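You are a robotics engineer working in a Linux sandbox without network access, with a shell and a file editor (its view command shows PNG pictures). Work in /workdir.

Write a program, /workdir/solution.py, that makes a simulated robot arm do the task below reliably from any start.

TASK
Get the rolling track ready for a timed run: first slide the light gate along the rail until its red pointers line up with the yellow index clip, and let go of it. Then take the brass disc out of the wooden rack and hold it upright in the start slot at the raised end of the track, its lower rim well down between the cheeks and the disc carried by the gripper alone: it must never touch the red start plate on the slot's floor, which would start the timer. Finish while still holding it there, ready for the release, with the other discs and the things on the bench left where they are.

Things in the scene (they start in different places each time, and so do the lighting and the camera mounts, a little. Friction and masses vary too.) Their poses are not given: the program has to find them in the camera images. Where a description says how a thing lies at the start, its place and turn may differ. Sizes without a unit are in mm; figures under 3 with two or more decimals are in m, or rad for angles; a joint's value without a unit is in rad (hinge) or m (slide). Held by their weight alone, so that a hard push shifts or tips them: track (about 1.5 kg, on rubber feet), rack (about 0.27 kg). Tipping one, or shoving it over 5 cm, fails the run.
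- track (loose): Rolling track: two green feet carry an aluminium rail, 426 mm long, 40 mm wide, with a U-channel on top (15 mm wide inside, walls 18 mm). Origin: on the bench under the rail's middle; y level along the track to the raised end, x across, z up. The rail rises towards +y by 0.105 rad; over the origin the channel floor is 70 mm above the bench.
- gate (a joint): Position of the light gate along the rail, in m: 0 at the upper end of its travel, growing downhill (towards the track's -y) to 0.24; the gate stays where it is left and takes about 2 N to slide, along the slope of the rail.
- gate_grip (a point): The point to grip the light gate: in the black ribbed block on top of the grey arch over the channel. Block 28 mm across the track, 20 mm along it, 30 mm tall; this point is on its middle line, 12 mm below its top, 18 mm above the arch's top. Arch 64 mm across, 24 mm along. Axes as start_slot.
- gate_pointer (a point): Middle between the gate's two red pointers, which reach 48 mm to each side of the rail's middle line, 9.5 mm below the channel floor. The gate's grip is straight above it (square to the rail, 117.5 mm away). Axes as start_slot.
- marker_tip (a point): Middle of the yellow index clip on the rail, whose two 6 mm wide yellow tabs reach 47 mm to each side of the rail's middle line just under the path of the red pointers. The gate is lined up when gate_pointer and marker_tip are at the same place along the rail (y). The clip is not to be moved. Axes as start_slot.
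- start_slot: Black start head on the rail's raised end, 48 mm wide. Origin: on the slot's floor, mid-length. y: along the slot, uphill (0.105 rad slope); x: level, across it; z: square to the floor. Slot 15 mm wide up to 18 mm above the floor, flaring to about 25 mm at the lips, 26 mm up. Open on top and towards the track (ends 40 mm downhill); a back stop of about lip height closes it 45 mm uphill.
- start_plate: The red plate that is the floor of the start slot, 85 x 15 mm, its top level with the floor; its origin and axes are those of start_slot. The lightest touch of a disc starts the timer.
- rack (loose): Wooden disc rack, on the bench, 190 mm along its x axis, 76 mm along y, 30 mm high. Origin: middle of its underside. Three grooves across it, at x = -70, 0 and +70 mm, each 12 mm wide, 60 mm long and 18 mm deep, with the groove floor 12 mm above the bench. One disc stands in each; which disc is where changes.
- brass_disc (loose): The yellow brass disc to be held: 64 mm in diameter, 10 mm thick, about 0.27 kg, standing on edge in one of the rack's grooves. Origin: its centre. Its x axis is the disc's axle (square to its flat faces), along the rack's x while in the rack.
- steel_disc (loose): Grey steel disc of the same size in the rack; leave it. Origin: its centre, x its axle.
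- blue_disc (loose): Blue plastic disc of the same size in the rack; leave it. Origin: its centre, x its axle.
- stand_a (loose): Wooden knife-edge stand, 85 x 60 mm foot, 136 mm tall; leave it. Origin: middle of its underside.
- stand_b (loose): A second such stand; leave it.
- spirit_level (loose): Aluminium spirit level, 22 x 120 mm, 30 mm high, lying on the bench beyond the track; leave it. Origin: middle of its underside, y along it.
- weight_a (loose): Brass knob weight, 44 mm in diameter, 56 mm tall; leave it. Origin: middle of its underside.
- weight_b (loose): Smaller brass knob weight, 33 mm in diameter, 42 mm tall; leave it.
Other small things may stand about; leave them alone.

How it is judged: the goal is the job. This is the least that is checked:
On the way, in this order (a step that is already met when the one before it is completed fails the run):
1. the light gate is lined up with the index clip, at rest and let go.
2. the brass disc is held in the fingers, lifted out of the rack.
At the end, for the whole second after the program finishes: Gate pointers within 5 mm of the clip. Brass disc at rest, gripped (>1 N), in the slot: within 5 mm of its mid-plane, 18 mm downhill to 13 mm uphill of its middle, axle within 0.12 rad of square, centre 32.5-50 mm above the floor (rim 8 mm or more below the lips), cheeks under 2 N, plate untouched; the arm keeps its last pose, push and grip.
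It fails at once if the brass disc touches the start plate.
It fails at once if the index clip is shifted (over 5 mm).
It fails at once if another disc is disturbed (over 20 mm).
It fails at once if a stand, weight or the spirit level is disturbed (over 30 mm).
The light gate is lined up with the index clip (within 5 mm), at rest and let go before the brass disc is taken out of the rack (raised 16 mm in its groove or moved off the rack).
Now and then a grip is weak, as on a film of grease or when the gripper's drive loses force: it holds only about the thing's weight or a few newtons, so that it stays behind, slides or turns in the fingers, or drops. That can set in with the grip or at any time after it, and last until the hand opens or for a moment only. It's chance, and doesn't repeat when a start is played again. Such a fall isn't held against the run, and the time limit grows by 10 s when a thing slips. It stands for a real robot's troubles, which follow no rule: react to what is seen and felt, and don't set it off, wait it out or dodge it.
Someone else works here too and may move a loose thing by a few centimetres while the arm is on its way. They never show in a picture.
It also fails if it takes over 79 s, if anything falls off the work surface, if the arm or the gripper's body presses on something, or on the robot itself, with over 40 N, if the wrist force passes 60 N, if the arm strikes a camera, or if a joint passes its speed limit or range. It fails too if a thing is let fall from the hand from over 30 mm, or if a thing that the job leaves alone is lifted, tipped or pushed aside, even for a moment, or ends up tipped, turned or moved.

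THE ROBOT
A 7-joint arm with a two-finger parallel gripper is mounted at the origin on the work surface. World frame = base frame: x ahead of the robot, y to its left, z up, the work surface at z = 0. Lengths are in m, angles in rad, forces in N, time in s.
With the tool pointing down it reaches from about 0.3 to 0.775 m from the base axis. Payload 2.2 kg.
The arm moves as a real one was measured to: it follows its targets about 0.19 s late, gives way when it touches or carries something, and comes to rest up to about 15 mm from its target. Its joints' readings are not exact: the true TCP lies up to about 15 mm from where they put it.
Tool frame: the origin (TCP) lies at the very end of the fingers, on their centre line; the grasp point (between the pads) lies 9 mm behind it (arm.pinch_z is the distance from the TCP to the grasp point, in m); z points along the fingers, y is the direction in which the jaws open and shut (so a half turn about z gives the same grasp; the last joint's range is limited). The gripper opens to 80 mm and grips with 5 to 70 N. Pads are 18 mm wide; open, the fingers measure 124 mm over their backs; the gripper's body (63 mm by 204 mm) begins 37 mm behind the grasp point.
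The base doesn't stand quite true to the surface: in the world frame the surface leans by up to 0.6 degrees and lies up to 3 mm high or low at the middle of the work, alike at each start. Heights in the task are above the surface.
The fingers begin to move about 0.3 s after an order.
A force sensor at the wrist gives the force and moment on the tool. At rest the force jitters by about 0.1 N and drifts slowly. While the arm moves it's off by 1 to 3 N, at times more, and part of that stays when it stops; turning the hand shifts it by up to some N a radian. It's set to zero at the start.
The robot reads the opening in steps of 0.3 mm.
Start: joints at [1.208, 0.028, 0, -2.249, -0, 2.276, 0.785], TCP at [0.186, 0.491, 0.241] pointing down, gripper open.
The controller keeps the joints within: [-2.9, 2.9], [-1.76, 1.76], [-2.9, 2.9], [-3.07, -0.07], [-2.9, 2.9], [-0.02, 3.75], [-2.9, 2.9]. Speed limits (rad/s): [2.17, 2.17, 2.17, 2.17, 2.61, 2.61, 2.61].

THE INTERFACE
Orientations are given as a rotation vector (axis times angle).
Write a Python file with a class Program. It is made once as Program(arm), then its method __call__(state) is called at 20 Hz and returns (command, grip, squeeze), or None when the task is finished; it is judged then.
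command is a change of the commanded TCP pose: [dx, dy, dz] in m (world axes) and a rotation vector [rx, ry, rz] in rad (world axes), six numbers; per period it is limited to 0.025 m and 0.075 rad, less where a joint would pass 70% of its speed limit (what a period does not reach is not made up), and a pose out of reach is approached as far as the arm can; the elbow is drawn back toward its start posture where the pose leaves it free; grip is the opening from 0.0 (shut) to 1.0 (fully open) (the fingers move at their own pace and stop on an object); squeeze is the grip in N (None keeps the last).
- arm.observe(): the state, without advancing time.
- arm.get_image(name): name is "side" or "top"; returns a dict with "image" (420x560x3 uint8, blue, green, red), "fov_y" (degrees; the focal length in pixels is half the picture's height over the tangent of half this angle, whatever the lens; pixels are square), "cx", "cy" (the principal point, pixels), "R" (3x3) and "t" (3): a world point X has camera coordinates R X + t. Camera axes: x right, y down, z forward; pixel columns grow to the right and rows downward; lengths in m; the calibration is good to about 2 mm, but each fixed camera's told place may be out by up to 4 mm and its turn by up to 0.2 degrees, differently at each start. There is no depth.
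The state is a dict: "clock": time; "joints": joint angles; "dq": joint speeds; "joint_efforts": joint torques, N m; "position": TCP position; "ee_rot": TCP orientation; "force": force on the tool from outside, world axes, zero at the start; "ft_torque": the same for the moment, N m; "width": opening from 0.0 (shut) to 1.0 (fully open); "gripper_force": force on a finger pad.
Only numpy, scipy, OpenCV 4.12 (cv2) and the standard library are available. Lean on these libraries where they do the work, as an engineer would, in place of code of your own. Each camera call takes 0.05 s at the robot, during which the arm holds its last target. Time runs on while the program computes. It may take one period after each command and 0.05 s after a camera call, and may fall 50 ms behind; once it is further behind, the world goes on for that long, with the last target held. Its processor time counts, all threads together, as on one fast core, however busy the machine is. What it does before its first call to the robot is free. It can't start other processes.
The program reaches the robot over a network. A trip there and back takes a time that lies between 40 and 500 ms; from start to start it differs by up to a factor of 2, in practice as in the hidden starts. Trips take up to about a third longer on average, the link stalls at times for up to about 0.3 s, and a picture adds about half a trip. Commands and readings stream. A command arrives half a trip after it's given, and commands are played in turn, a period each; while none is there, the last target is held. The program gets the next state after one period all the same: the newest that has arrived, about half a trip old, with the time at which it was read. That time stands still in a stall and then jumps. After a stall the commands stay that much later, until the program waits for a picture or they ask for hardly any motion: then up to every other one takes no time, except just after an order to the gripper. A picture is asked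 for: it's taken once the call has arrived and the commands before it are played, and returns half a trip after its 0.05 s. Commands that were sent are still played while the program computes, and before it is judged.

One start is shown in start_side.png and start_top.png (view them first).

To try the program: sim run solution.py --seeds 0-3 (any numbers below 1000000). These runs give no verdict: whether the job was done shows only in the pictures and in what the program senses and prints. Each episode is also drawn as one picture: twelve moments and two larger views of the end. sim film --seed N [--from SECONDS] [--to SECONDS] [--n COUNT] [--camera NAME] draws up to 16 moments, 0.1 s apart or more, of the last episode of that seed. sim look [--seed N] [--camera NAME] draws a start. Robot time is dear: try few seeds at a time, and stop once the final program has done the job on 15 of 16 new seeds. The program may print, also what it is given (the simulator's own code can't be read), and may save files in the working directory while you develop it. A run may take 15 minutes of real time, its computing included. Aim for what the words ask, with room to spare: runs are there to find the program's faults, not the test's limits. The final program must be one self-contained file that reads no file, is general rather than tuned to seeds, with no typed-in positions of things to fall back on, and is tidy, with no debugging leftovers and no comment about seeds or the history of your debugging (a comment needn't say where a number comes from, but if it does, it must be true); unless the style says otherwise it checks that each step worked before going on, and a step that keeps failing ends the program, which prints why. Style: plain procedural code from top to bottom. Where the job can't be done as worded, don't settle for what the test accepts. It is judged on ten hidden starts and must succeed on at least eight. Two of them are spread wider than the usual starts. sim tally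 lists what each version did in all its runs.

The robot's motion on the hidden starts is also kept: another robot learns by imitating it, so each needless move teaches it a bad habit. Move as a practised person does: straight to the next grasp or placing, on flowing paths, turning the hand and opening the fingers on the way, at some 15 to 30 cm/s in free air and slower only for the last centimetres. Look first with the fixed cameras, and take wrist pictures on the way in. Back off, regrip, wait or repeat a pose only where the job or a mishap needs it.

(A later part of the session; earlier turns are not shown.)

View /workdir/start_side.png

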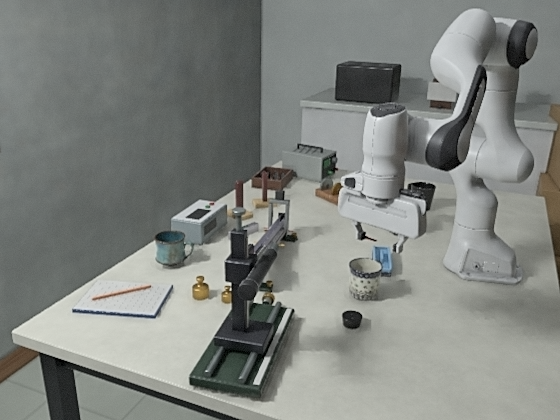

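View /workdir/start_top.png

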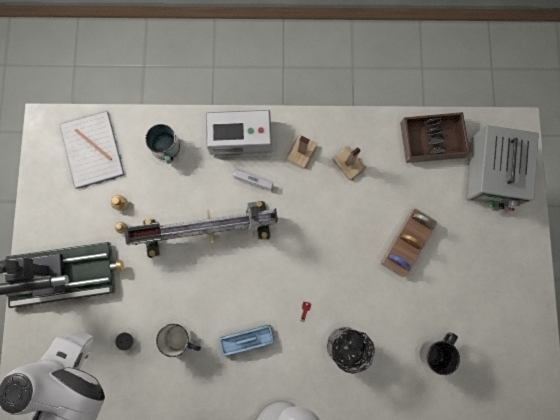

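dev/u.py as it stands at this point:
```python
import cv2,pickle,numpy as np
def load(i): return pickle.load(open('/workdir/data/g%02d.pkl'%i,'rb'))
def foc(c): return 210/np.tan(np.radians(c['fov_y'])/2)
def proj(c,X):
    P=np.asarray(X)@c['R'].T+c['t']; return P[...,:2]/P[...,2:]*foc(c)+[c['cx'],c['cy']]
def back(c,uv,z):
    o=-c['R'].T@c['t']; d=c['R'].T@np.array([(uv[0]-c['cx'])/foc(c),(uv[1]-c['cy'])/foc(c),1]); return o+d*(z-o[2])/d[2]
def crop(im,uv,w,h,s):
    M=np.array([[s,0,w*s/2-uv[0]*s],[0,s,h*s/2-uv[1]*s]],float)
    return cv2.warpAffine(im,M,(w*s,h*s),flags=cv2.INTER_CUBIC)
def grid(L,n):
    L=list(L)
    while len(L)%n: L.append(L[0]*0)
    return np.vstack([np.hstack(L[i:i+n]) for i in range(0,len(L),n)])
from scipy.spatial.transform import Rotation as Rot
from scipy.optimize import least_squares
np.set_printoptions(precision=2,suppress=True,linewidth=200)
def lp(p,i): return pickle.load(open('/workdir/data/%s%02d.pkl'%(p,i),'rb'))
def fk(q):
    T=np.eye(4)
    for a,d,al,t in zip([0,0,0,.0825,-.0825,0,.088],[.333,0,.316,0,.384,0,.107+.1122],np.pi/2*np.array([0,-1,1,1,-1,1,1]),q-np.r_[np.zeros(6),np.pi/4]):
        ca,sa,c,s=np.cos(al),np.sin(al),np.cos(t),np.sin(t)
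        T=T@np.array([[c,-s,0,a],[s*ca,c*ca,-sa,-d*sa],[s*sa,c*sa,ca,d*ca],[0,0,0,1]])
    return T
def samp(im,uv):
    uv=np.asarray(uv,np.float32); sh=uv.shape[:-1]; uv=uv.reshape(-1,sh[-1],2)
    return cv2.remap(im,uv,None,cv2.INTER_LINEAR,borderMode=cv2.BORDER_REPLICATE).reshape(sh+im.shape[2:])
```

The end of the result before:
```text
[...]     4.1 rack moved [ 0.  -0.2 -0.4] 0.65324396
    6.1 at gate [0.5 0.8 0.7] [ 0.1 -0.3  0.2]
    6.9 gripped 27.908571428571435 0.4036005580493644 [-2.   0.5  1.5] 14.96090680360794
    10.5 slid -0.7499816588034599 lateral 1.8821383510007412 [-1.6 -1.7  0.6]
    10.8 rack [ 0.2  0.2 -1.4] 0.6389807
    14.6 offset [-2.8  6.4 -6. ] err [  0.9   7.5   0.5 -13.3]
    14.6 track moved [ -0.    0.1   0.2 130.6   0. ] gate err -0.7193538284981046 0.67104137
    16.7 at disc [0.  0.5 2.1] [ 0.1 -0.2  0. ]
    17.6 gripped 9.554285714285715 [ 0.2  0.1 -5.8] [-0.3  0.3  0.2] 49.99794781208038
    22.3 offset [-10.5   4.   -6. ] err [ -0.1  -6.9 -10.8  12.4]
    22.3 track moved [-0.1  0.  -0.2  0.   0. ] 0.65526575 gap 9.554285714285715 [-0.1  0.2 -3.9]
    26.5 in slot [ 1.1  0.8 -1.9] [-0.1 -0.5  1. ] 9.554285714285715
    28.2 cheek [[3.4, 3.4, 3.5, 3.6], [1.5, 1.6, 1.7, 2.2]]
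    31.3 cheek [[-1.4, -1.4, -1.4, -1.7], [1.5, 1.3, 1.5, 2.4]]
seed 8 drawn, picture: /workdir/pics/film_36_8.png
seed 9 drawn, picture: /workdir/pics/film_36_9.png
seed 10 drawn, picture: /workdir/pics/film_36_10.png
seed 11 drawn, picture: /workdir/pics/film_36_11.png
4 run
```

View /workdir/pics/film_36_9.png

```bash
cd /workdir; cat > dev/tr.py <<'E'
from u import *
import sys
np.set_printoptions(precision=1)
L=lp(sys.argv[1],int(sys.argv[2]))['log']; a,b,n=map(float,sys.argv[3:6])
for k,(st,aim,h,trim,g) in enumerate(L):
    if a<=st['clock']<=b and k%n==0: print('%.2f'%st['clock'],aim*1e3,(h-aim)*1e3,'trim',trim*1e3,'F',st['force'],'w %.1f gf %.1f'%(st['width']*80,st['gripper_force']))
E
python3 dev/tr.py r 10 3.4 28 3
python3 -c "
import sys;sys.path.insert(0,'dev')
from u import *
L=[]
for i in range(8,12):
  P=[p for p in lp('r',i)['pics'] if p[0]=='side']
  for k in (1,2,3): L.append(crop(P[k][1]['image'],proj(P[k][1],P[k][2]['position']),100,76,6))
cv2.imwrite('/tmp/a.png',grid(L,3))"
```

View /tmp/a.png

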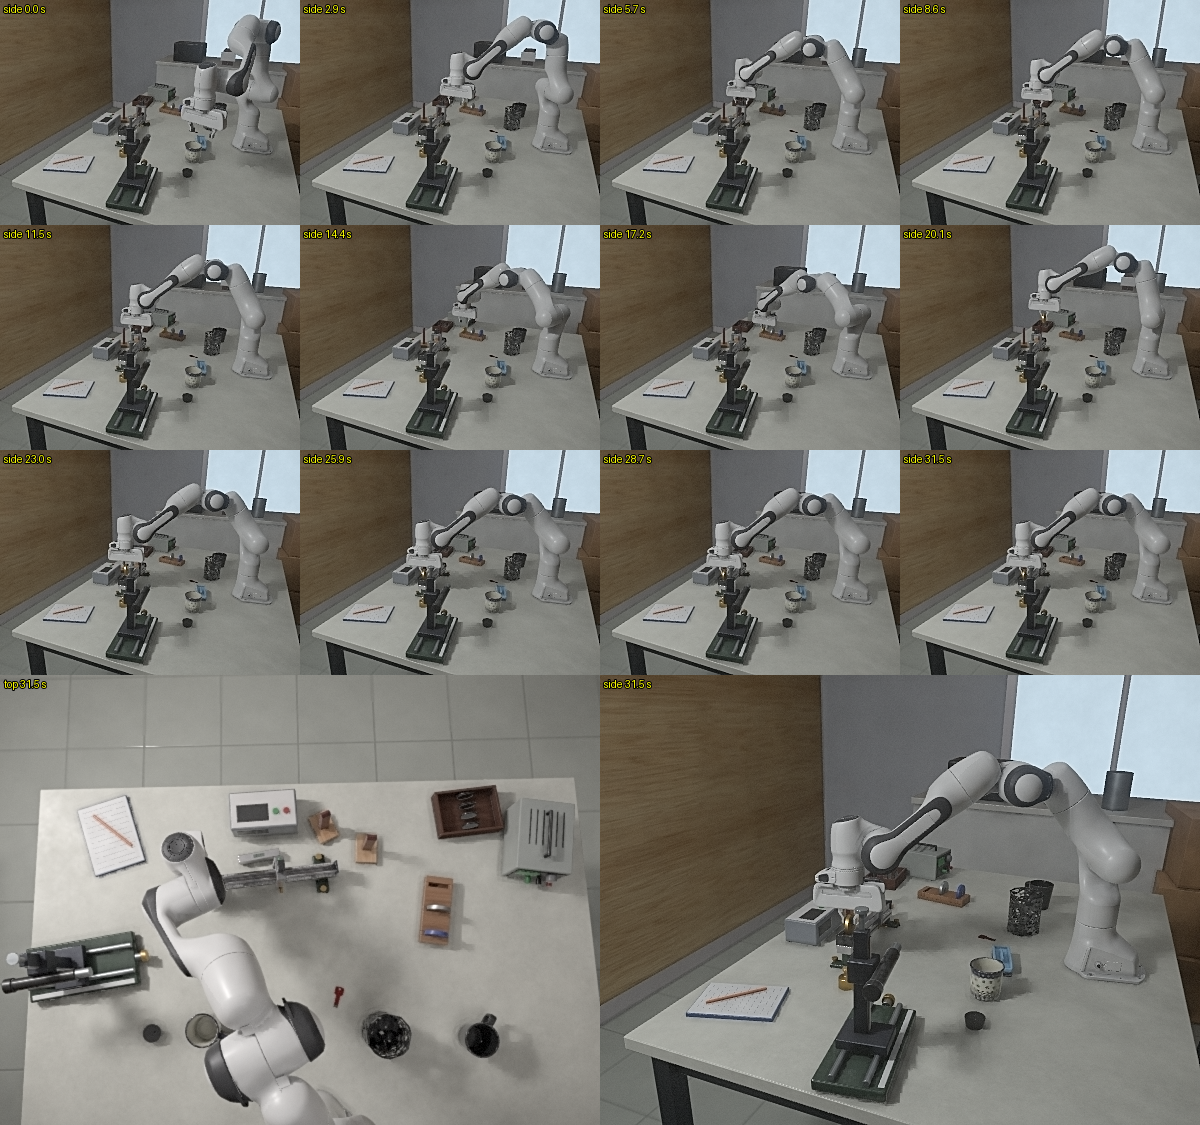

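```text
3.43 [ 517.7   15.3  201.7 -144.8] [-13.5   4.9   5.4 -14.5] trim [-0.  0. -0.  0.] F [ 0.4 -0.9 -0. ] w 54.1 gf 0.0
4.14 [ 517.8   17.1  199.4 -144.8] [-2.9 -1.3  2.8 -2.5] trim [ 0.6  0.3 -0.1  0.3] F [ 0.2 -0.  -0.1] w 54.1 gf 0.0
4.29 [ 517.8   16.3  189.7 -144.8] [-2.9 -0.6 12.5 -2.6] trim [ 1.2  0.6 -0.2  0.7] F [-0.2 -0.1  0.1] w 54.1 gf 0.0
4.44 [ 517.7   15.5  177.7 -144.8] [-2.9  0.7 24.  -1.7] trim [ 1.8  0.9 -0.3  1. ] F [-0.  -0.4  0. ] w 54.1 gf 0.0
4.58 [ 517.7   15.3  165.8 -144.8] [-3.4  0.9 32.2 -2.5] trim [ 2.6  1.  -0.3  1.4] F [-0.4 -0.4  0.5] w 54.1 gf 0.0
4.73 [ 517.7   15.3  155.3 -144.8] [-2.   0.3 33.5 -2.7] trim [ 3.1  1.2 -0.3  1.8] F [-0.1 -0.4 -0.1] w 54.1 gf 0.0
4.89 [ 517.7   15.3  151.8 -144.8] [-0.1 -0.1 23.8 -2.3] trim [ 3.3  1.3 -0.3  2.1] F [-0.3  0.1 -0. ] w 54.1 gf 0.0
5.04 [ 517.7   15.3  151.7 -144.8] [ 1.1 -0.  11.5 -1.6] trim [ 3.1  1.3 -0.3  2.4] F [-0.3 -0.8 -0.2] w 54.1 gf 0.0
5.19 [ 517.7   15.3  151.7 -144.8] [ 1.4 -0.1  3.1 -1. ] trim [ 2.8  1.3 -0.3  2.6] F [-0.5  0.1 -0.9] w 54.1 gf 0.0
5.33 [ 517.7   15.3  151.7 -144.8] [ 1.3  0.1  1.  -1.1] trim [ 2.5  1.3 -0.2  2.8] F [-0.2 -0.3 -0. ] w 54.1 gf 0.0
5.49 [ 517.7   15.3  151.7 -144.8] [ 1.4  0.1  0.7 -1.8] trim [ 2.2  1.3 -0.3  3. ] F [-0.2  0.  -0.1] w 54.1 gf 0.0
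5.54 [ 517.7   15.3  151.7 -144.8] [ 1.4  0.2  0.6 -1.9] trim [ 1.9  1.2 -0.4  3.3] F [-0.1 -0.2  0. ] w 54.1 gf 0.0
5.79 [ 517.7   15.3  151.7 -144.8] [ 1.4  0.5  0.2 -2.5] trim [ 1.6  1.1 -0.4  3.6] F [-0.5 -0.2  0.1] w 54.1 gf 0.0
5.94 [ 517.7   15.3  151.7 -144.8] [ 1.4  0.6  0.1 -2.7] trim [ 1.3  1.  -0.5  4. ] F [-0.2  0.   0.2] w 54.1 gf 0.0
6.09 [ 517.7   15.3  151.7 -144.8] [ 1.4  0.9 -0.1 -2.5] trim [ 1.3  1.  -0.5  4.4] F [-0.  -0.  -0.1] w 54.1 gf 0.0
6.24 [ 517.7   15.3  151.7 -144.8] [ 1.4  1.1 -0.3 -2.9] trim [ 1.3  1.  -0.5  4.8] F [-0.5  0.1 -0.1] w 54.1 gf 0.0
6.38 [ 517.7   15.3  151.7 -144.8] [ 1.4  1.2 -0.5 -3.3] trim [ 1.3  1.  -0.5  5.3] F [-0.2 -0.2 -0.1] w 54.1 gf 0.0
6.54 [ 517.7   15.3  151.7 -144.8] [ 1.4  1.3 -0.7 -3.6] trim [ 1.3  1.  -0.5  5.8] F [-0.2  0.   0.2] w 53.8 gf 0.0
6.69 [ 517.7   15.3  151.7 -144.8] [ 1.4  1.5 -0.8 -3.7] trim [ 1.3  1.  -0.5  6.4] F [-0.2 -0.1  0.1] w 42.5 gf 0.0
6.84 [ 517.7   15.3  151.7 -144.8] [ 1.2  1.8 -1.  -3.8] trim [ 1.3  1.  -0.5  7. ] F [-5.1 -0.9  4.4] w 27.9 gf 15.2
6.94 [ 517.8   15.6  151.7 -144.8] [ 1.1  1.5 -1.1 -3.4] trim [ 1.3  0.8 -0.5  7.5] F [-1.6 -0.4  1.9] w 27.9 gf 15.0
7.14 [ 518.4   20.   152.1 -144.8] [ 0.4 -2.9 -1.5 -2.6] trim [ 1.3  0.7 -0.5  7.9] F [-1.6 -0.6  1.9] w 27.9 gf 15.0
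7.29 [ 520.2   31.9  153.2 -144.8] [ -1.4 -14.8  -2.6  -1.8] trim [ 1.3  0.7 -0.5  8.2] F [-2.  -0.4  2.1] w 27.9 gf 15.0
7.44 [ 522.6   47.8  154.7 -144.8] [ -3.8 -30.6  -4.1  -0.7] trim [ 1.3  0.7 -0.5  8.4] F [-2.  -0.8  2.1] w 27.9 gf 15.0
7.60 [ 525.1   64.   156.3 -144.8] [ -6.2 -46.1  -5.6   2.7] trim [ 1.3  0.7 -0.5  8.2] F [-1.4 -3.   2. ] w 27.9 gf 14.9
7.73 [ 527.5   80.3  157.8 -144.8] [ -7.8 -56.5  -6.4   4. ] trim [ 1.3  0.7 -0.5  7.6] F [ 1.  -3.2 -1.2] w 27.9 gf 14.9
7.89 [ 530.    96.5  159.3 -144.8] [ -8.2 -58.7  -6.5   3.5] trim [ 1.3  0.8 -0.5  7. ] F [ 1.6 -3.1 -2.9] w 27.9 gf 14.8
8.04 [ 532.4  112.8  160.8 -144.8] [ -8.2 -58.8  -6.4   6. ] trim [ 1.3  0.9 -0.5  6.3] F [ 1.6 -3.3 -2. ] w 27.9 gf 14.7
8.19 [ 534.9  129.   162.4 -144.8] [ -8.1 -58.1  -6.3   9.5] trim [ 1.3  0.9 -0.5  5. ] F [ 0.6 -2.3 -1.2] w 27.9 gf 14.8
8.34 [ 537.3  145.2  163.9 -144.8] [ -8.  -57.7  -6.2  11.8] trim [ 1.3  0.9 -0.5  3.4] F [ 0.5 -2.7 -0.4] w 27.7 gf 14.9
8.49 [ 539.6  160.7  165.3 -144.8] [ -7.9 -56.9  -6.   12.7] trim [ 1.3  0.8 -0.5  1.5] F [ 1.2 -3.  -1.1] w 27.7 gf 14.9
8.64 [ 541.3  172.2  166.4 -144.8] [ -7.2 -52.4  -5.5  12.2] trim [ 1.3  0.8 -0.5 -0.4] F [ 0.2 -2.7 -0.3] w 27.7 gf 14.9
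8.79 [ 542.3  178.8  167.1 -144.8] [ -5.8 -43.   -4.6  11.7] trim [ 1.3  0.8 -0.5 -2.2] F [ 0.6 -3.2 -1.9] w 27.7 gf 14.9
8.93 [ 542.8  182.5  167.5 -144.8] [ -4.1 -31.9  -3.4  11.2] trim [ 1.3  0.8 -0.5 -3.9] F [ 0.2 -2.7 -1.1] w 27.7 gf 14.9
9.09 [ 543.   183.7  167.6 -144.8] [ -2.2 -19.7  -2.2  10.6] trim [ 1.3  0.8 -0.5 -5.5] F [ 0.4 -2.5 -0.4] w 27.7 gf 15.0
9.24 [ 543.   183.8  167.6 -144.8] [ -1.  -11.9  -1.4  10. ] trim [ 1.3  0.8 -0.5 -7. ] F [-0.3 -2.3 -0.3] w 27.7 gf 15.0
9.39 [ 543.   183.8  167.6 -144.8] [-0.4 -7.9 -1.   9.5] trim [ 1.3  0.8 -0.5 -8.5] F [-0.5 -2.5 -0.5] w 27.7 gf 15.0
9.55 [ 543.   183.8  167.6 -144.8] [-0.1 -6.3 -0.8  9.1] trim [ 1.4  1.5 -0.4 -9.8] F [-1.  -2.  -0.6] w 27.7 gf 15.0
9.69 [ 543.   183.8  167.6 -144.8] [-0.1 -6.1 -0.8  8.7] trim [  1.5   2.3  -0.3 -11.2] F [-0.8 -2.3 -0.6] w 27.7 gf 15.0
9.84 [ 543.   183.8  167.6 -144.8] [-0.1 -6.1 -0.8  8.4] trim [  1.6   3.1  -0.2 -12.4] F [-0.8 -2.2 -0.6] w 27.7 gf 15.0
9.99 [ 543.   183.8  167.6 -144.8] [-0.1 -5.7 -0.8  8. ] trim [  1.8   4.   -0.2 -13.7] F [-0.9 -2.3 -0.6] w 27.7 gf 15.0
10.14 [ 543.   183.8  167.6 -144.8] [ 0.1 -4.9 -0.7  7.7] trim [  1.9   4.8  -0.1 -14.8] F [-0.9 -2.3 -0.4] w 27.7 gf 15.0
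10.28 [ 543.   183.8  167.6 -144.8] [ 0.2 -4.  -0.6  7.5] trim [  2.    5.6   0.  -16. ] F [-0.6 -2.2 -0.4] w 27.7 gf 15.0
10.44 [ 543.   183.8  167.6 -144.8] [ 0.3 -3.  -0.5  7.1] trim [  2.1   6.3   0.1 -17. ] F [-0.7 -2.3 -0.6] w 27.7 gf 15.0
10.58 [ 543.   183.8  167.6 -144.8] [ 0.5 -2.2 -0.4  6.9] trim [  2.2   6.8   0.1 -18.1] F [-0.7 -2.2 -0.6] w 27.7 gf 15.0
10.74 [ 543.   183.8  167.6 -144.8] [ 0.6 -1.3 -0.3  6.6] trim [  2.2   7.1   0.2 -19.1] F [-0.6 -2.1 -0.3] w 27.7 gf 15.0
10.90 [ 543.   183.8  167.6 -144.8] [ 0.9  0.6 -0.1  5.7] trim [  2.2   7.1   0.2 -20. ] F [-0.8 -2.2 -0.2] w 27.7 gf 15.0
11.48 [ 543.   183.8  167.6 -144.8] [ 1.2  1.6  0.3 -2.5] trim [  2.2   7.1   0.2 -20.2] F [-0.1 -0.5  0. ] w 33.9 gf 0.0
11.63 [ 543.   183.3  169.  -144.8] [ 1.7  4.4 -0.4 -7.8] trim [  1.9   6.5   0.  -19.3] F [-0.  -0.   0.4] w 46.5 gf 0.0
11.78 [ 542.4  179.7  177.7 -144.8] [ 2.3  8.6 -9.1 -9.3] trim [  1.5   5.6  -0.2 -17.9] F [ 0.1 -0.1  0.1] w 48.0 gf 0.0
11.94 [ 541.3  171.7  194.8 -144.8] [  3.4  16.6 -26.2  -9.3] trim [  1.4   5.4  -0.3 -17.5] F [ 0.  -0.2 -0.3] w 48.0 gf 0.0
12.08 [ 539.2  154.2  209.  -144.9] [  6.   33.9 -38.8  -9.7] trim [  1.4   5.4  -0.3 -17.5] F [ 0.1  0.3 -0.5] w 48.0 gf 0.0
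12.23 [ 535.7  122.3  212.6 -145.1] [ 10.6  61.8 -33.5 -16. ] trim [  1.4   5.4  -0.3 -17.5] F [ 0.2 -0.4 -0.6] w 48.0 gf 0.0
12.38 [ 531.5   82.8  210.5 -145.4] [ 16.1  89.5 -14.9 -24.6] trim [  1.4   5.4  -0.3 -17.5] F [-0.3  0.9  0.5] w 48.0 gf 0.0
12.53 [ 527.2   42.6  208.  -145.7] [ 22.5 103.8   0.3 -27.2] trim [  1.4   5.4  -0.3 -17.5] F [-0.1  0.4  0.5] w 48.0 gf 0.0
12.68 [ 523.     2.4  205.5 -146. ] [ 23.9 103.5   3.7 -29.3] trim [  1.4   5.4  -0.3 -17.5] F [ 0.6 -0.7 -0.3] w 48.0 gf 0.0
12.83 [ 518.7  -37.8  203.  -146.3] [ 21.9  99.3   2.7 -31.1] trim [  1.4   5.4  -0.3 -17.5] F [-0.1 -0.3 -0.2] w 48.0 gf 0.0
12.96 [ 514.4  -78.   200.5 -146.7] [ 20.6 104.3   2.9 -31.2] trim [  1.4   5.4  -0.3 -17.5] F [ 0.5 -0.3  0.7] w 48.0 gf 0.0
13.13 [ 510.1 -118.2  197.9 -147. ] [ 18.2  97.4   3.2 -30.1] trim [  1.4   5.4  -0.3 -17.5] F [-0.3  0.3 -0.5] w 48.0 gf 0.0
13.29 [ 505.8 -158.4  195.4 -147.3] [ 17.5 106.7   4.3 -31.2] trim [  1.4   5.4  -0.3 -17.5] F [-0.2 -0.3 -0.1] w 48.0 gf 0.0
13.43 [ 501.5 -198.6  192.9 -147.6] [ 18.5 125.1   6.  -25.2] trim [  1.4   5.4  -0.3 -17.5] F [-0.1  0.9  0.1] w 48.0 gf 0.0
13.58 [ 497.3 -238.8  190.4 -147.9] [ 16.4 128.3   8.7 -23. ] trim [  1.4   5.4  -0.3 -17.5] F [ 0.5 -0.6  0. ] w 48.0 gf 0.0
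13.73 [ 493.  -279.   187.9 -148.2] [ 10.8 126.4  10.5 -23.8] trim [  1.4   5.4  -0.3 -17.5] F [-0.3 -0.3 -0.6] w 48.0 gf 0.0
13.88 [ 488.7 -319.2  185.4 -148.6] [  7.  129.1  11.5 -24.2] trim [  1.4   5.4  -0.3 -17.5] F [-0.1  0.1 -0.5] w 48.0 gf 0.0
14.03 [ 484.4 -359.4  182.8 -148.9] [  6.  128.8  12.2 -23.7] trim [  1.4   5.4  -0.3 -17.5] F [-0.8 -0.3 -0.9] w 48.0 gf 0.0
14.18 [ 480.3 -397.7  179.1 -149.2] [  6.5 128.3  13.7 -23.2] trim [  1.4   5.4  -0.3 -17.5] F [ 0.3 -0.6 -0.6] w 48.0 gf 0.0
14.33 [ 477.6 -423.7  166.8 -149.4] [  5.9 114.4  23.2 -23.2] trim [  1.4   5.4  -0.3 -17.5] F [0.1 0.2 0.4] w 48.0 gf 0.0
14.49 [ 476.7 -432.   142.9 -149.4] [  2.2  80.5  44.2 -23.8] trim [  1.4   5.4  -0.3 -17.5] F [-0.2 -0.2 -0.6] w 48.0 gf 0.0
14.63 [ 476.6 -432.4  119.7 -149.5] [ -2.7  45.   64.  -25.2] trim [  1.4   5.4  -0.3 -17.5] F [ 0.2 -0.1 -0.3] w 48.0 gf 0.0
14.78 [ 476.6 -432.4  109.5 -149.5] [ -6.4  17.2  63.6 -26.3] trim [  1.4   5.4  -0.3 -17.5] F [-0.7 -0.9 -0.3] w 48.0 gf 0.0
14.93 [ 476.6 -432.4  108.3 -149.5] [ -8.3   8.8  42.4 -25.1] trim [  1.4   5.4  -0.3 -17.5] F [-1.  -0.5 -0.3] w 48.0 gf 0.0
15.08 [ 476.6 -432.4  108.3 -149.5] [ -6.3   9.4  17.1 -20.9] trim [  1.4   5.4  -0.3 -17.5] F [ 0.2 -0.6  0. ] w 48.0 gf 0.0
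15.79 [ 480.6 -430.3  107.5 -149.5] [ -1.2   8.7   1.4 -19.8] trim [  1.6   4.8  -0.4 -15.5] F [ 0.1 -0.2 -0.1] w 48.0 gf 0.0
15.94 [ 479.4 -430.9  100.3 -149.5] [  0.2   9.6   8.6 -19.4] trim [  1.9   4.   -0.5 -12.5] F [-0.2 -0.3 -0.1] w 48.0 gf 0.0
16.08 [ 477.6 -431.9   88.6 -149.5] [  2.2  10.9  20.1 -19.4] trim [ 2.1  3.1 -0.6 -9.6] F [ 0.  -0.4  0.1] w 48.0 gf 0.0
16.24 [ 476.7 -432.4   76.7 -149.5] [  2.9  11.2  29.9 -21.2] trim [ 2.3  2.3 -0.6 -6.6] F [ 0.2 -0.2  0.6] w 48.0 gf 0.0
16.38 [ 476.6 -432.4   64.7 -149.5] [  1.9   9.8  35.  -23.1] trim [ 2.5  1.4 -0.5 -3.2] F [-0.  -0.1  0.5] w 48.0 gf 0.0
16.54 [ 476.6 -432.4   53.4 -149.5] [ -0.1   8.3  32.3 -21.9] trim [ 2.7  0.6 -0.3  0.2] F [-0.3 -0.1  0.4] w 48.0 gf 0.0
16.69 [ 476.6 -432.4   48.5 -149.5] [ -1.4   8.   24.7 -19.3] trim [ 2.9 -0.2 -0.3  3.2] F [-0.3  0.   0.7] w 48.0 gf 0.0
16.84 [ 476.6 -432.4   48.3 -149.5] [ -1.4   7.8  13.9 -15.8] trim [ 3.2 -1.1 -0.3  5.8] F [-0.3  0.1  0.1] w 48.0 gf 0.0
16.99 [ 476.6 -432.4   48.3 -149.5] [ -1.1   7.1   5.2 -12.4] trim [ 3.5 -1.9 -0.3  7.8] F [ 0.2 -0.7 -0.5] w 48.0 gf 0.0
17.14 [ 476.6 -432.4   48.3 -149.5] [-0.5  5.8  2.  -9.3] trim [ 3.6 -2.8 -0.3  9.4] F [-0.3 -0.1 -0.2] w 48.0 gf 0.0
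17.30 [ 476.6 -432.4   48.3 -149.5] [ 0.6  4.2  2.6 -6.5] trim [ 3.6 -3.6 -0.4 10.5] F [-0.3  0.  -0.1] w 48.0 gf 0.0
17.43 [ 476.6 -432.4   48.3 -149.5] [ 1.   3.1  3.4 -4.3] trim [ 3.4 -4.3 -1.1 11.3] F [-0.1 -0.4 -0.1] w 48.0 gf 0.0
17.59 [ 476.6 -432.4   48.3 -149.5] [ 1.1  2.2  3.6 -2.1] trim [ 3.2 -4.9 -1.8 11.7] F [-0.3 -0.4 -0.1] w 48.0 gf 0.0
17.75 [ 476.6 -432.4   48.3 -149.5] [ 0.9  1.4  3.2 -0.4] trim [ 2.9 -5.2 -2.5 11.8] F [-0.2 -0.4 -0. ] w 48.0 gf 0.0
17.89 [ 476.6 -432.4   48.3 -149.5] [0.6 0.9 2.4 0.9] trim [ 2.9 -5.3 -2.7 11.8] F [ 0.1 -0.4 -0.3] w 48.0 gf 0.0
18.04 [ 476.6 -432.4   48.3 -149.5] [0.3 0.4 1.6 2.3] trim [ 2.9 -5.3 -2.7 11.5] F [-0.1 -0.3 -0. ] w 48.0 gf 0.0
18.19 [ 476.6 -432.4   48.3 -149.5] [0.1 0.2 1.  3.7] trim [ 2.9 -5.3 -2.7 11. ] F [-0.2 -0.4 -0.1] w 48.0 gf 0.0
18.34 [ 476.6 -432.4   48.3 -149.5] [0.1 0.1 0.9 5.3] trim [ 2.9 -5.3 -2.7 10.3] F [-0.2 -0.2 -0. ] w 45.3 gf 0.0
18.49 [ 476.6 -432.4   48.3 -149.5] [0.2 0.  0.9 6.8] trim [ 2.9 -5.3 -2.7  9.4] F [-0.1 -0.3 -0.1] w 31.7 gf 0.0
18.64 [ 476.6 -432.4   48.3 -149.5] [ 0.2 -0.   0.9  8.1] trim [ 2.9 -5.3 -2.7  8.2] F [-0.2 -0.3 -0.3] w 16.6 gf 0.0
18.79 [ 476.6 -432.4   48.3 -149.5] [ 0.  -0.4  0.9  9.2] trim [ 2.9 -5.3 -2.7  6.9] F [-1.7  1.   1.5] w 9.6 gf 49.5
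18.95 [ 476.6 -432.4   49.1 -149.5] [ 0.  -0.4  0.1 10.3] trim [ 2.9 -5.2 -2.8  5.4] F [-1.5  0.7  2.2] w 9.6 gf 49.5
19.09 [ 476.6 -432.4   54.1 -149.5] [ 0.  -0.4 -5.  11. ] trim [ 2.9 -5.2 -2.8  3.8] F [-1.4  0.7  2.1] w 9.6 gf 49.5
19.24 [ 476.6 -432.4   64.7 -149.5] [  0.   -0.4 -15.5  11.8] trim [ 2.9 -5.1 -2.9  2. ] F [-1.8  0.8  2.1] w 9.6 gf 49.5
19.39 [ 476.6 -432.4   82.6 -149.5] [  0.1  -0.6 -33.4  12.6] trim [ 2.9 -5.  -2.9  0.8] F [-1.3  0.7 -0.6] w 9.6 gf 49.5
19.53 [ 476.6 -432.4  113.3 -149.5] [  0.3  -1.3 -63.4  13.3] trim [ 2.9 -5.  -2.9  0.8] F [-1.8  0.2 -3. ] w 9.6 gf 49.5
19.69 [ 476.8 -430.9  151.2 -149.4] [  1.6  -5.2 -94.3  12.8] trim [ 2.9 -5.  -2.9  0.8] F [-1.   0.3 -3.5] w 9.6 gf 49.5
19.84 [ 478.3 -418.   180.5 -149.3] [   2.4  -19.9 -102.6   12.3] trim [ 2.9 -5.  -2.9  0.8] F [ 0.2  0.2 -3. ] w 9.6 gf 49.5
19.99 [ 481.8 -387.3  194.2 -149. ] [  2.7 -51.6 -79.6  12.3] trim [ 2.9 -5.  -2.9  0.8] F [-0.2 -2.2 -3. ] w 9.6 gf 49.5
20.14 [ 486.3 -348.1  200.5 -148.7] [  1.  -86.7 -46.   10.8] trim [ 2.9 -5.  -2.9  0.8] F [-0.4 -0.4 -2.1] w 9.6 gf 49.5
20.29 [ 490.8 -308.3  206.3 -148.3] [   1.4 -109.9  -25.     8.2] trim [ 2.9 -5.  -2.9  0.8] F [-0.2 -1.5 -1.2] w 9.6 gf 49.5
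20.44 [ 495.4 -268.5  212.1 -147.9] [   3.1 -114.   -22.5    9. ] trim [ 2.9 -5.  -2.9  0.8] F [-0.6 -1.9 -2.4] w 9.6 gf 49.5
20.58 [ 499.9 -228.6  217.9 -147.6] [   4.1 -111.5  -25.8   12.1] trim [ 2.9 -5.  -2.9  0.8] F [-0.4 -0.7 -2.1] w 9.6 gf 49.5
20.75 [ 504.4 -188.8  223.6 -147.2] [   4.4 -103.   -26.1   14.2] trim [ 2.9 -5.  -2.9  0.8] F [ 0.9 -0.4 -4. ] w 9.6 gf 49.5
20.90 [ 509.  -149.   229.4 -146.8] [   3.  -102.1  -25.1   14.2] trim [ 2.9 -5.  -2.9  0.8] F [-0.2 -0.7 -2.5] w 9.6 gf 49.5
21.04 [ 513.5 -109.1  235.2 -146.5] [   1.5 -103.8  -24.6   14. ] trim [ 2.9 -5.  -2.9  0.8] F [ 0.2 -0.3 -2.2] w 9.6 gf 49.5
21.19 [ 518.1  -69.3  241.  -146.1] [   0.7 -103.1  -24.2   14.2] trim [ 2.9 -5.  -2.9  0.8] F [-0.1 -0.5 -2.4] w 9.6 gf 49.5
21.33 [ 522.6  -29.5  246.8 -145.7] [  -0.  -104.7  -24.6   14.8] trim [ 2.9 -5.  -2.9  0.8] F [-0.1 -0.7 -1.3] w 9.6 gf 49.5
21.50 [ 527.2   10.3  252.6 -145.4] [  0.4 -99.9 -24.   15.5] trim [ 2.9 -5.  -2.9  0.8] F [ 0.4  0.  -3.5] w 9.6 gf 49.5
21.64 [ 531.7   50.2  258.  -145. ] [   0.3 -101.9  -24.2   15.9] trim [ 2.9 -5.  -2.9  0.8] F [-1.1 -0.1 -2.5] w 9.6 gf 49.5
21.79 [ 536.3   90.2  261.5 -144.8] [  -0.7 -101.7  -22.8   16. ] trim [ 2.9 -5.  -2.9  0.8] F [ 0.3  0.2 -3.5] w 9.6 gf 49.5
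21.94 [ 540.9  130.3  262.5 -144.8] [  -4.7 -101.6  -19.8   16. ] trim [ 2.9 -5.  -2.9  0.8] F [-0.  -0.6 -2.7] w 9.6 gf 49.5
22.09 [ 545.5  170.6  262.5 -144.8] [  -8.6 -102.2  -13.4   15.4] trim [ 2.9 -5.  -2.9  0.8] F [-0.4 -0.3 -2.2] w 9.6 gf 49.5
22.24 [ 550.1  210.8  262.5 -144.8] [ -12.3 -103.5   -6.8   15. ] trim [ 2.9 -5.  -2.9  0.8] F [-0.4 -0.4 -1.8] w 9.6 gf 49.5
22.39 [ 554.7  251.1  262.5 -144.8] [ -14.6 -104.6   -4.2   15. ] trim [ 2.9 -5.  -2.9  0.8] F [-0.5  0.4 -2.1] w 9.6 gf 49.5
22.53 [ 559.1  289.9  261.5 -144.8] [ -15.9 -106.6   -3.2   15.1] trim [ 2.9 -5.  -2.9  0.8] F [ 0.1  0.  -2.7] w 9.6 gf 49.5
22.69 [ 562.2  317.3  251.9 -144.8] [-14.9 -92.8   6.   15.3] trim [ 2.9 -5.  -2.9  0.8] F [ 0.3 -1.1 -3. ] w 9.6 gf 49.5
22.85 [ 563.3  326.7  228.9 -144.8] [-11.7 -61.1  28.8  15.7] trim [ 2.9 -5.  -2.9  0.8] F [-0.5  0.6 -1.6] w 9.6 gf 49.5
22.98 [ 563.4  327.3  200.8 -144.8] [ -8.8 -30.5  53.6  16.8] trim [ 2.9 -5.  -2.9  0.8] F [ 0.4  1.2 -1.3] w 9.6 gf 49.5
23.14 [ 563.4  327.3  181.4 -144.8] [-7.8 -9.8 56.9 16.7] trim [ 2.9 -5.  -2.9  0.8] F [-0.5  1.3 -0.8] w 9.6 gf 49.5
23.28 [ 563.4  327.3  175.3 -144.8] [-6.  -7.1 38.3 14.2] trim [ 2.9 -5.  -2.9  0.8] F [-0.  -0.3 -1.9] w 9.6 gf 49.5
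23.44 [ 563.4  327.3  175.  -144.8] [-1.7 -8.4 10.5  9.7] trim [ 2.9 -5.  -2.9  0.8] F [-0.2  0.  -2.9] w 9.6 gf 49.5
23.59 [ 563.4  327.3  175.  -144.8] [-0.1 -9.1 -6.   7.1] trim [ 2.9 -5.  -2.9  0.8] F [ 0.4 -0.  -3.1] w 9.6 gf 49.5
24.20 [ 558.8  322.2  174.1 -144.8] [ 0.1 -8.6 -9.1 10.5] trim [ 2.8 -4.2 -2.  -0.8] F [-0.3 -0.2 -2.3] w 9.6 gf 49.5
24.36 [ 560.   323.3  170.1 -144.8] [-0.9 -9.8 -5.1 10.2] trim [ 2.9 -3.3 -1.2 -2.3] F [ 0.1 -0.2 -2.4] w 9.6 gf 49.5
24.51 [ 561.4  324.5  165.2 -144.8] [ -1.9 -11.2  -0.1  10.3] trim [ 3.2 -2.5 -0.5 -3.9] F [-0.2 -0.1 -2.3] w 9.6 gf 49.5
24.66 [ 562.9  325.8  160.3 -144.8] [ -3.1 -12.1   4.5  11.8] trim [ 3.4 -1.6  0.1 -5.5] F [ 0.3 -0.2 -2.3] w 9.6 gf 49.5
24.81 [ 564.1  326.9  155.4 -144.8] [ -4.2 -12.5   8.7  13.7] trim [ 3.6 -0.8  0.7 -7.5] F [-0.4 -0.1 -2.1] w 9.6 gf 49.5
24.96 [ 564.4  327.2  150.2 -144.8] [ -4.  -11.4  11.   13.7] trim [ 3.8  0.   1.3 -9.6] F [-0.1 -0.3 -2.1] w 9.6 gf 49.5
25.11 [ 564.4  327.2  145.  -144.8] [-2.8 -9.7 11.8 12.6] trim [  4.2   0.9   1.8 -11.5] F [-0.1 -0.1 -2.7] w 9.6 gf 49.5
25.27 [ 564.4  327.2  139.7 -144.8] [-1.6 -8.1 11.8 10.8] trim [  4.5   1.7   2.1 -13.2] F [-0.  -0.3 -2.7] w 9.6 gf 49.5
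25.41 [ 564.4  327.2  134.5 -144.8] [-1.  -7.1 12.4  9.1] trim [  4.8   2.6   2.1 -14.7] F [-0.2 -0.2 -2.6] w 9.6 gf 49.5
25.57 [ 564.4  327.2  130.7 -144.8] [-0.6 -6.2 11.1  7.2] trim [  4.9   3.4   2.1 -15.9] F [ 0.1 -0.2 -2.6] w 9.6 gf 49.5
25.71 [ 564.4  327.2  130.  -144.8] [-0.3 -5.4  7.2  5.8] trim [  5.    4.2   2.1 -16.8] F [-0.9 -0.5 -2.2] w 9.6 gf 49.5
25.86 [ 564.4  327.2  130.  -144.8] [-0.  -4.5  2.5  4.4] trim [  5.    5.1   2.1 -17.6] F [ 0.2 -0.1 -2.4] w 9.6 gf 49.5
26.01 [ 564.4  327.2  130.  -144.8] [ 0.1 -3.7 -0.1  3. ] trim [  5.    5.9   2.1 -18.1] F [ 0.1 -0.2 -2.3] w 9.6 gf 49.5
26.16 [ 564.4  327.2  130.  -144.8] [ 0.4 -2.6 -0.3  1.6] trim [  4.9   6.5   2.2 -18.4] F [ 0.1 -0.3 -2.4] w 9.6 gf 49.5
26.27 [ 564.4  327.2  130.  -144.8] [ 0.6 -1.8  0.1  0.8] trim [  4.8   6.9   2.2 -18.5] F [-0.1 -0.3 -2.4] w 9.6 gf 49.5
26.45 [ 564.4  327.2  130.  -144.8] [ 0.6 -0.8  0.5 -0.6] trim [  4.7   7.2   2.2 -18.6] F [-0.3 -0.3 -2.4] w 9.6 gf 49.5
26.61 [ 564.4  327.2  130.  -144.8] [ 0.6 -0.2  0.5 -1.2] trim [  4.6   7.3   2.1 -18.4] F [ 0.1 -0.2 -2.4] w 9.6 gf 49.5
26.76 [ 564.4  327.2  130.  -144.8] [ 0.6 -0.1  0.5 -2.4] trim [  4.4   7.3   2.  -18.1] F [-0.1 -0.4 -2.7] w 9.6 gf 49.5
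26.91 [ 564.4  327.2  130.  -144.8] [ 0.5  0.1  0.4 -3.7] trim [  4.3   7.3   1.9 -17.6] F [ 0.1 -0.4 -2.5] w 9.6 gf 49.5
27.06 [ 564.4  327.2  130.  -144.8] [ 0.5  0.2  0.3 -7.5] trim [  4.3   7.3   1.8 -16.8] F [ 0.2 -0.3 -2.4] w 9.6 gf 49.5
27.54 [ 565.2  327.1  130.  -144.8] [-0.3  0.4  0.3 -7.9] trim [  4.2   7.2   1.7 -15.6] F [ 0.1 -0.2 -2.2] w 9.6 gf 49.5
27.69 [ 566.4  326.9  130.  -144.8] [-1.5  0.5  0.3 -8.3] trim [  4.2   7.2   1.7 -14.4] F [ 0.2 -0.3 -2.2] w 9.6 gf 49.5
27.83 [ 567.6  326.7  130.  -144.8] [-2.5  0.7  0.3 -9.4] trim [  4.2   7.1   1.6 -13.1] F [ 0.2 -0.1 -2.3] w 9.6 gf 49.5
27.99 [ 568.8  326.5  130.  -144.8] [ -3.1   0.8   0.2 -10.9] trim [  4.2   7.    1.6 -11.5] F [-0.1 -0.2 -2.2] w 9.6 gf 49.5
```

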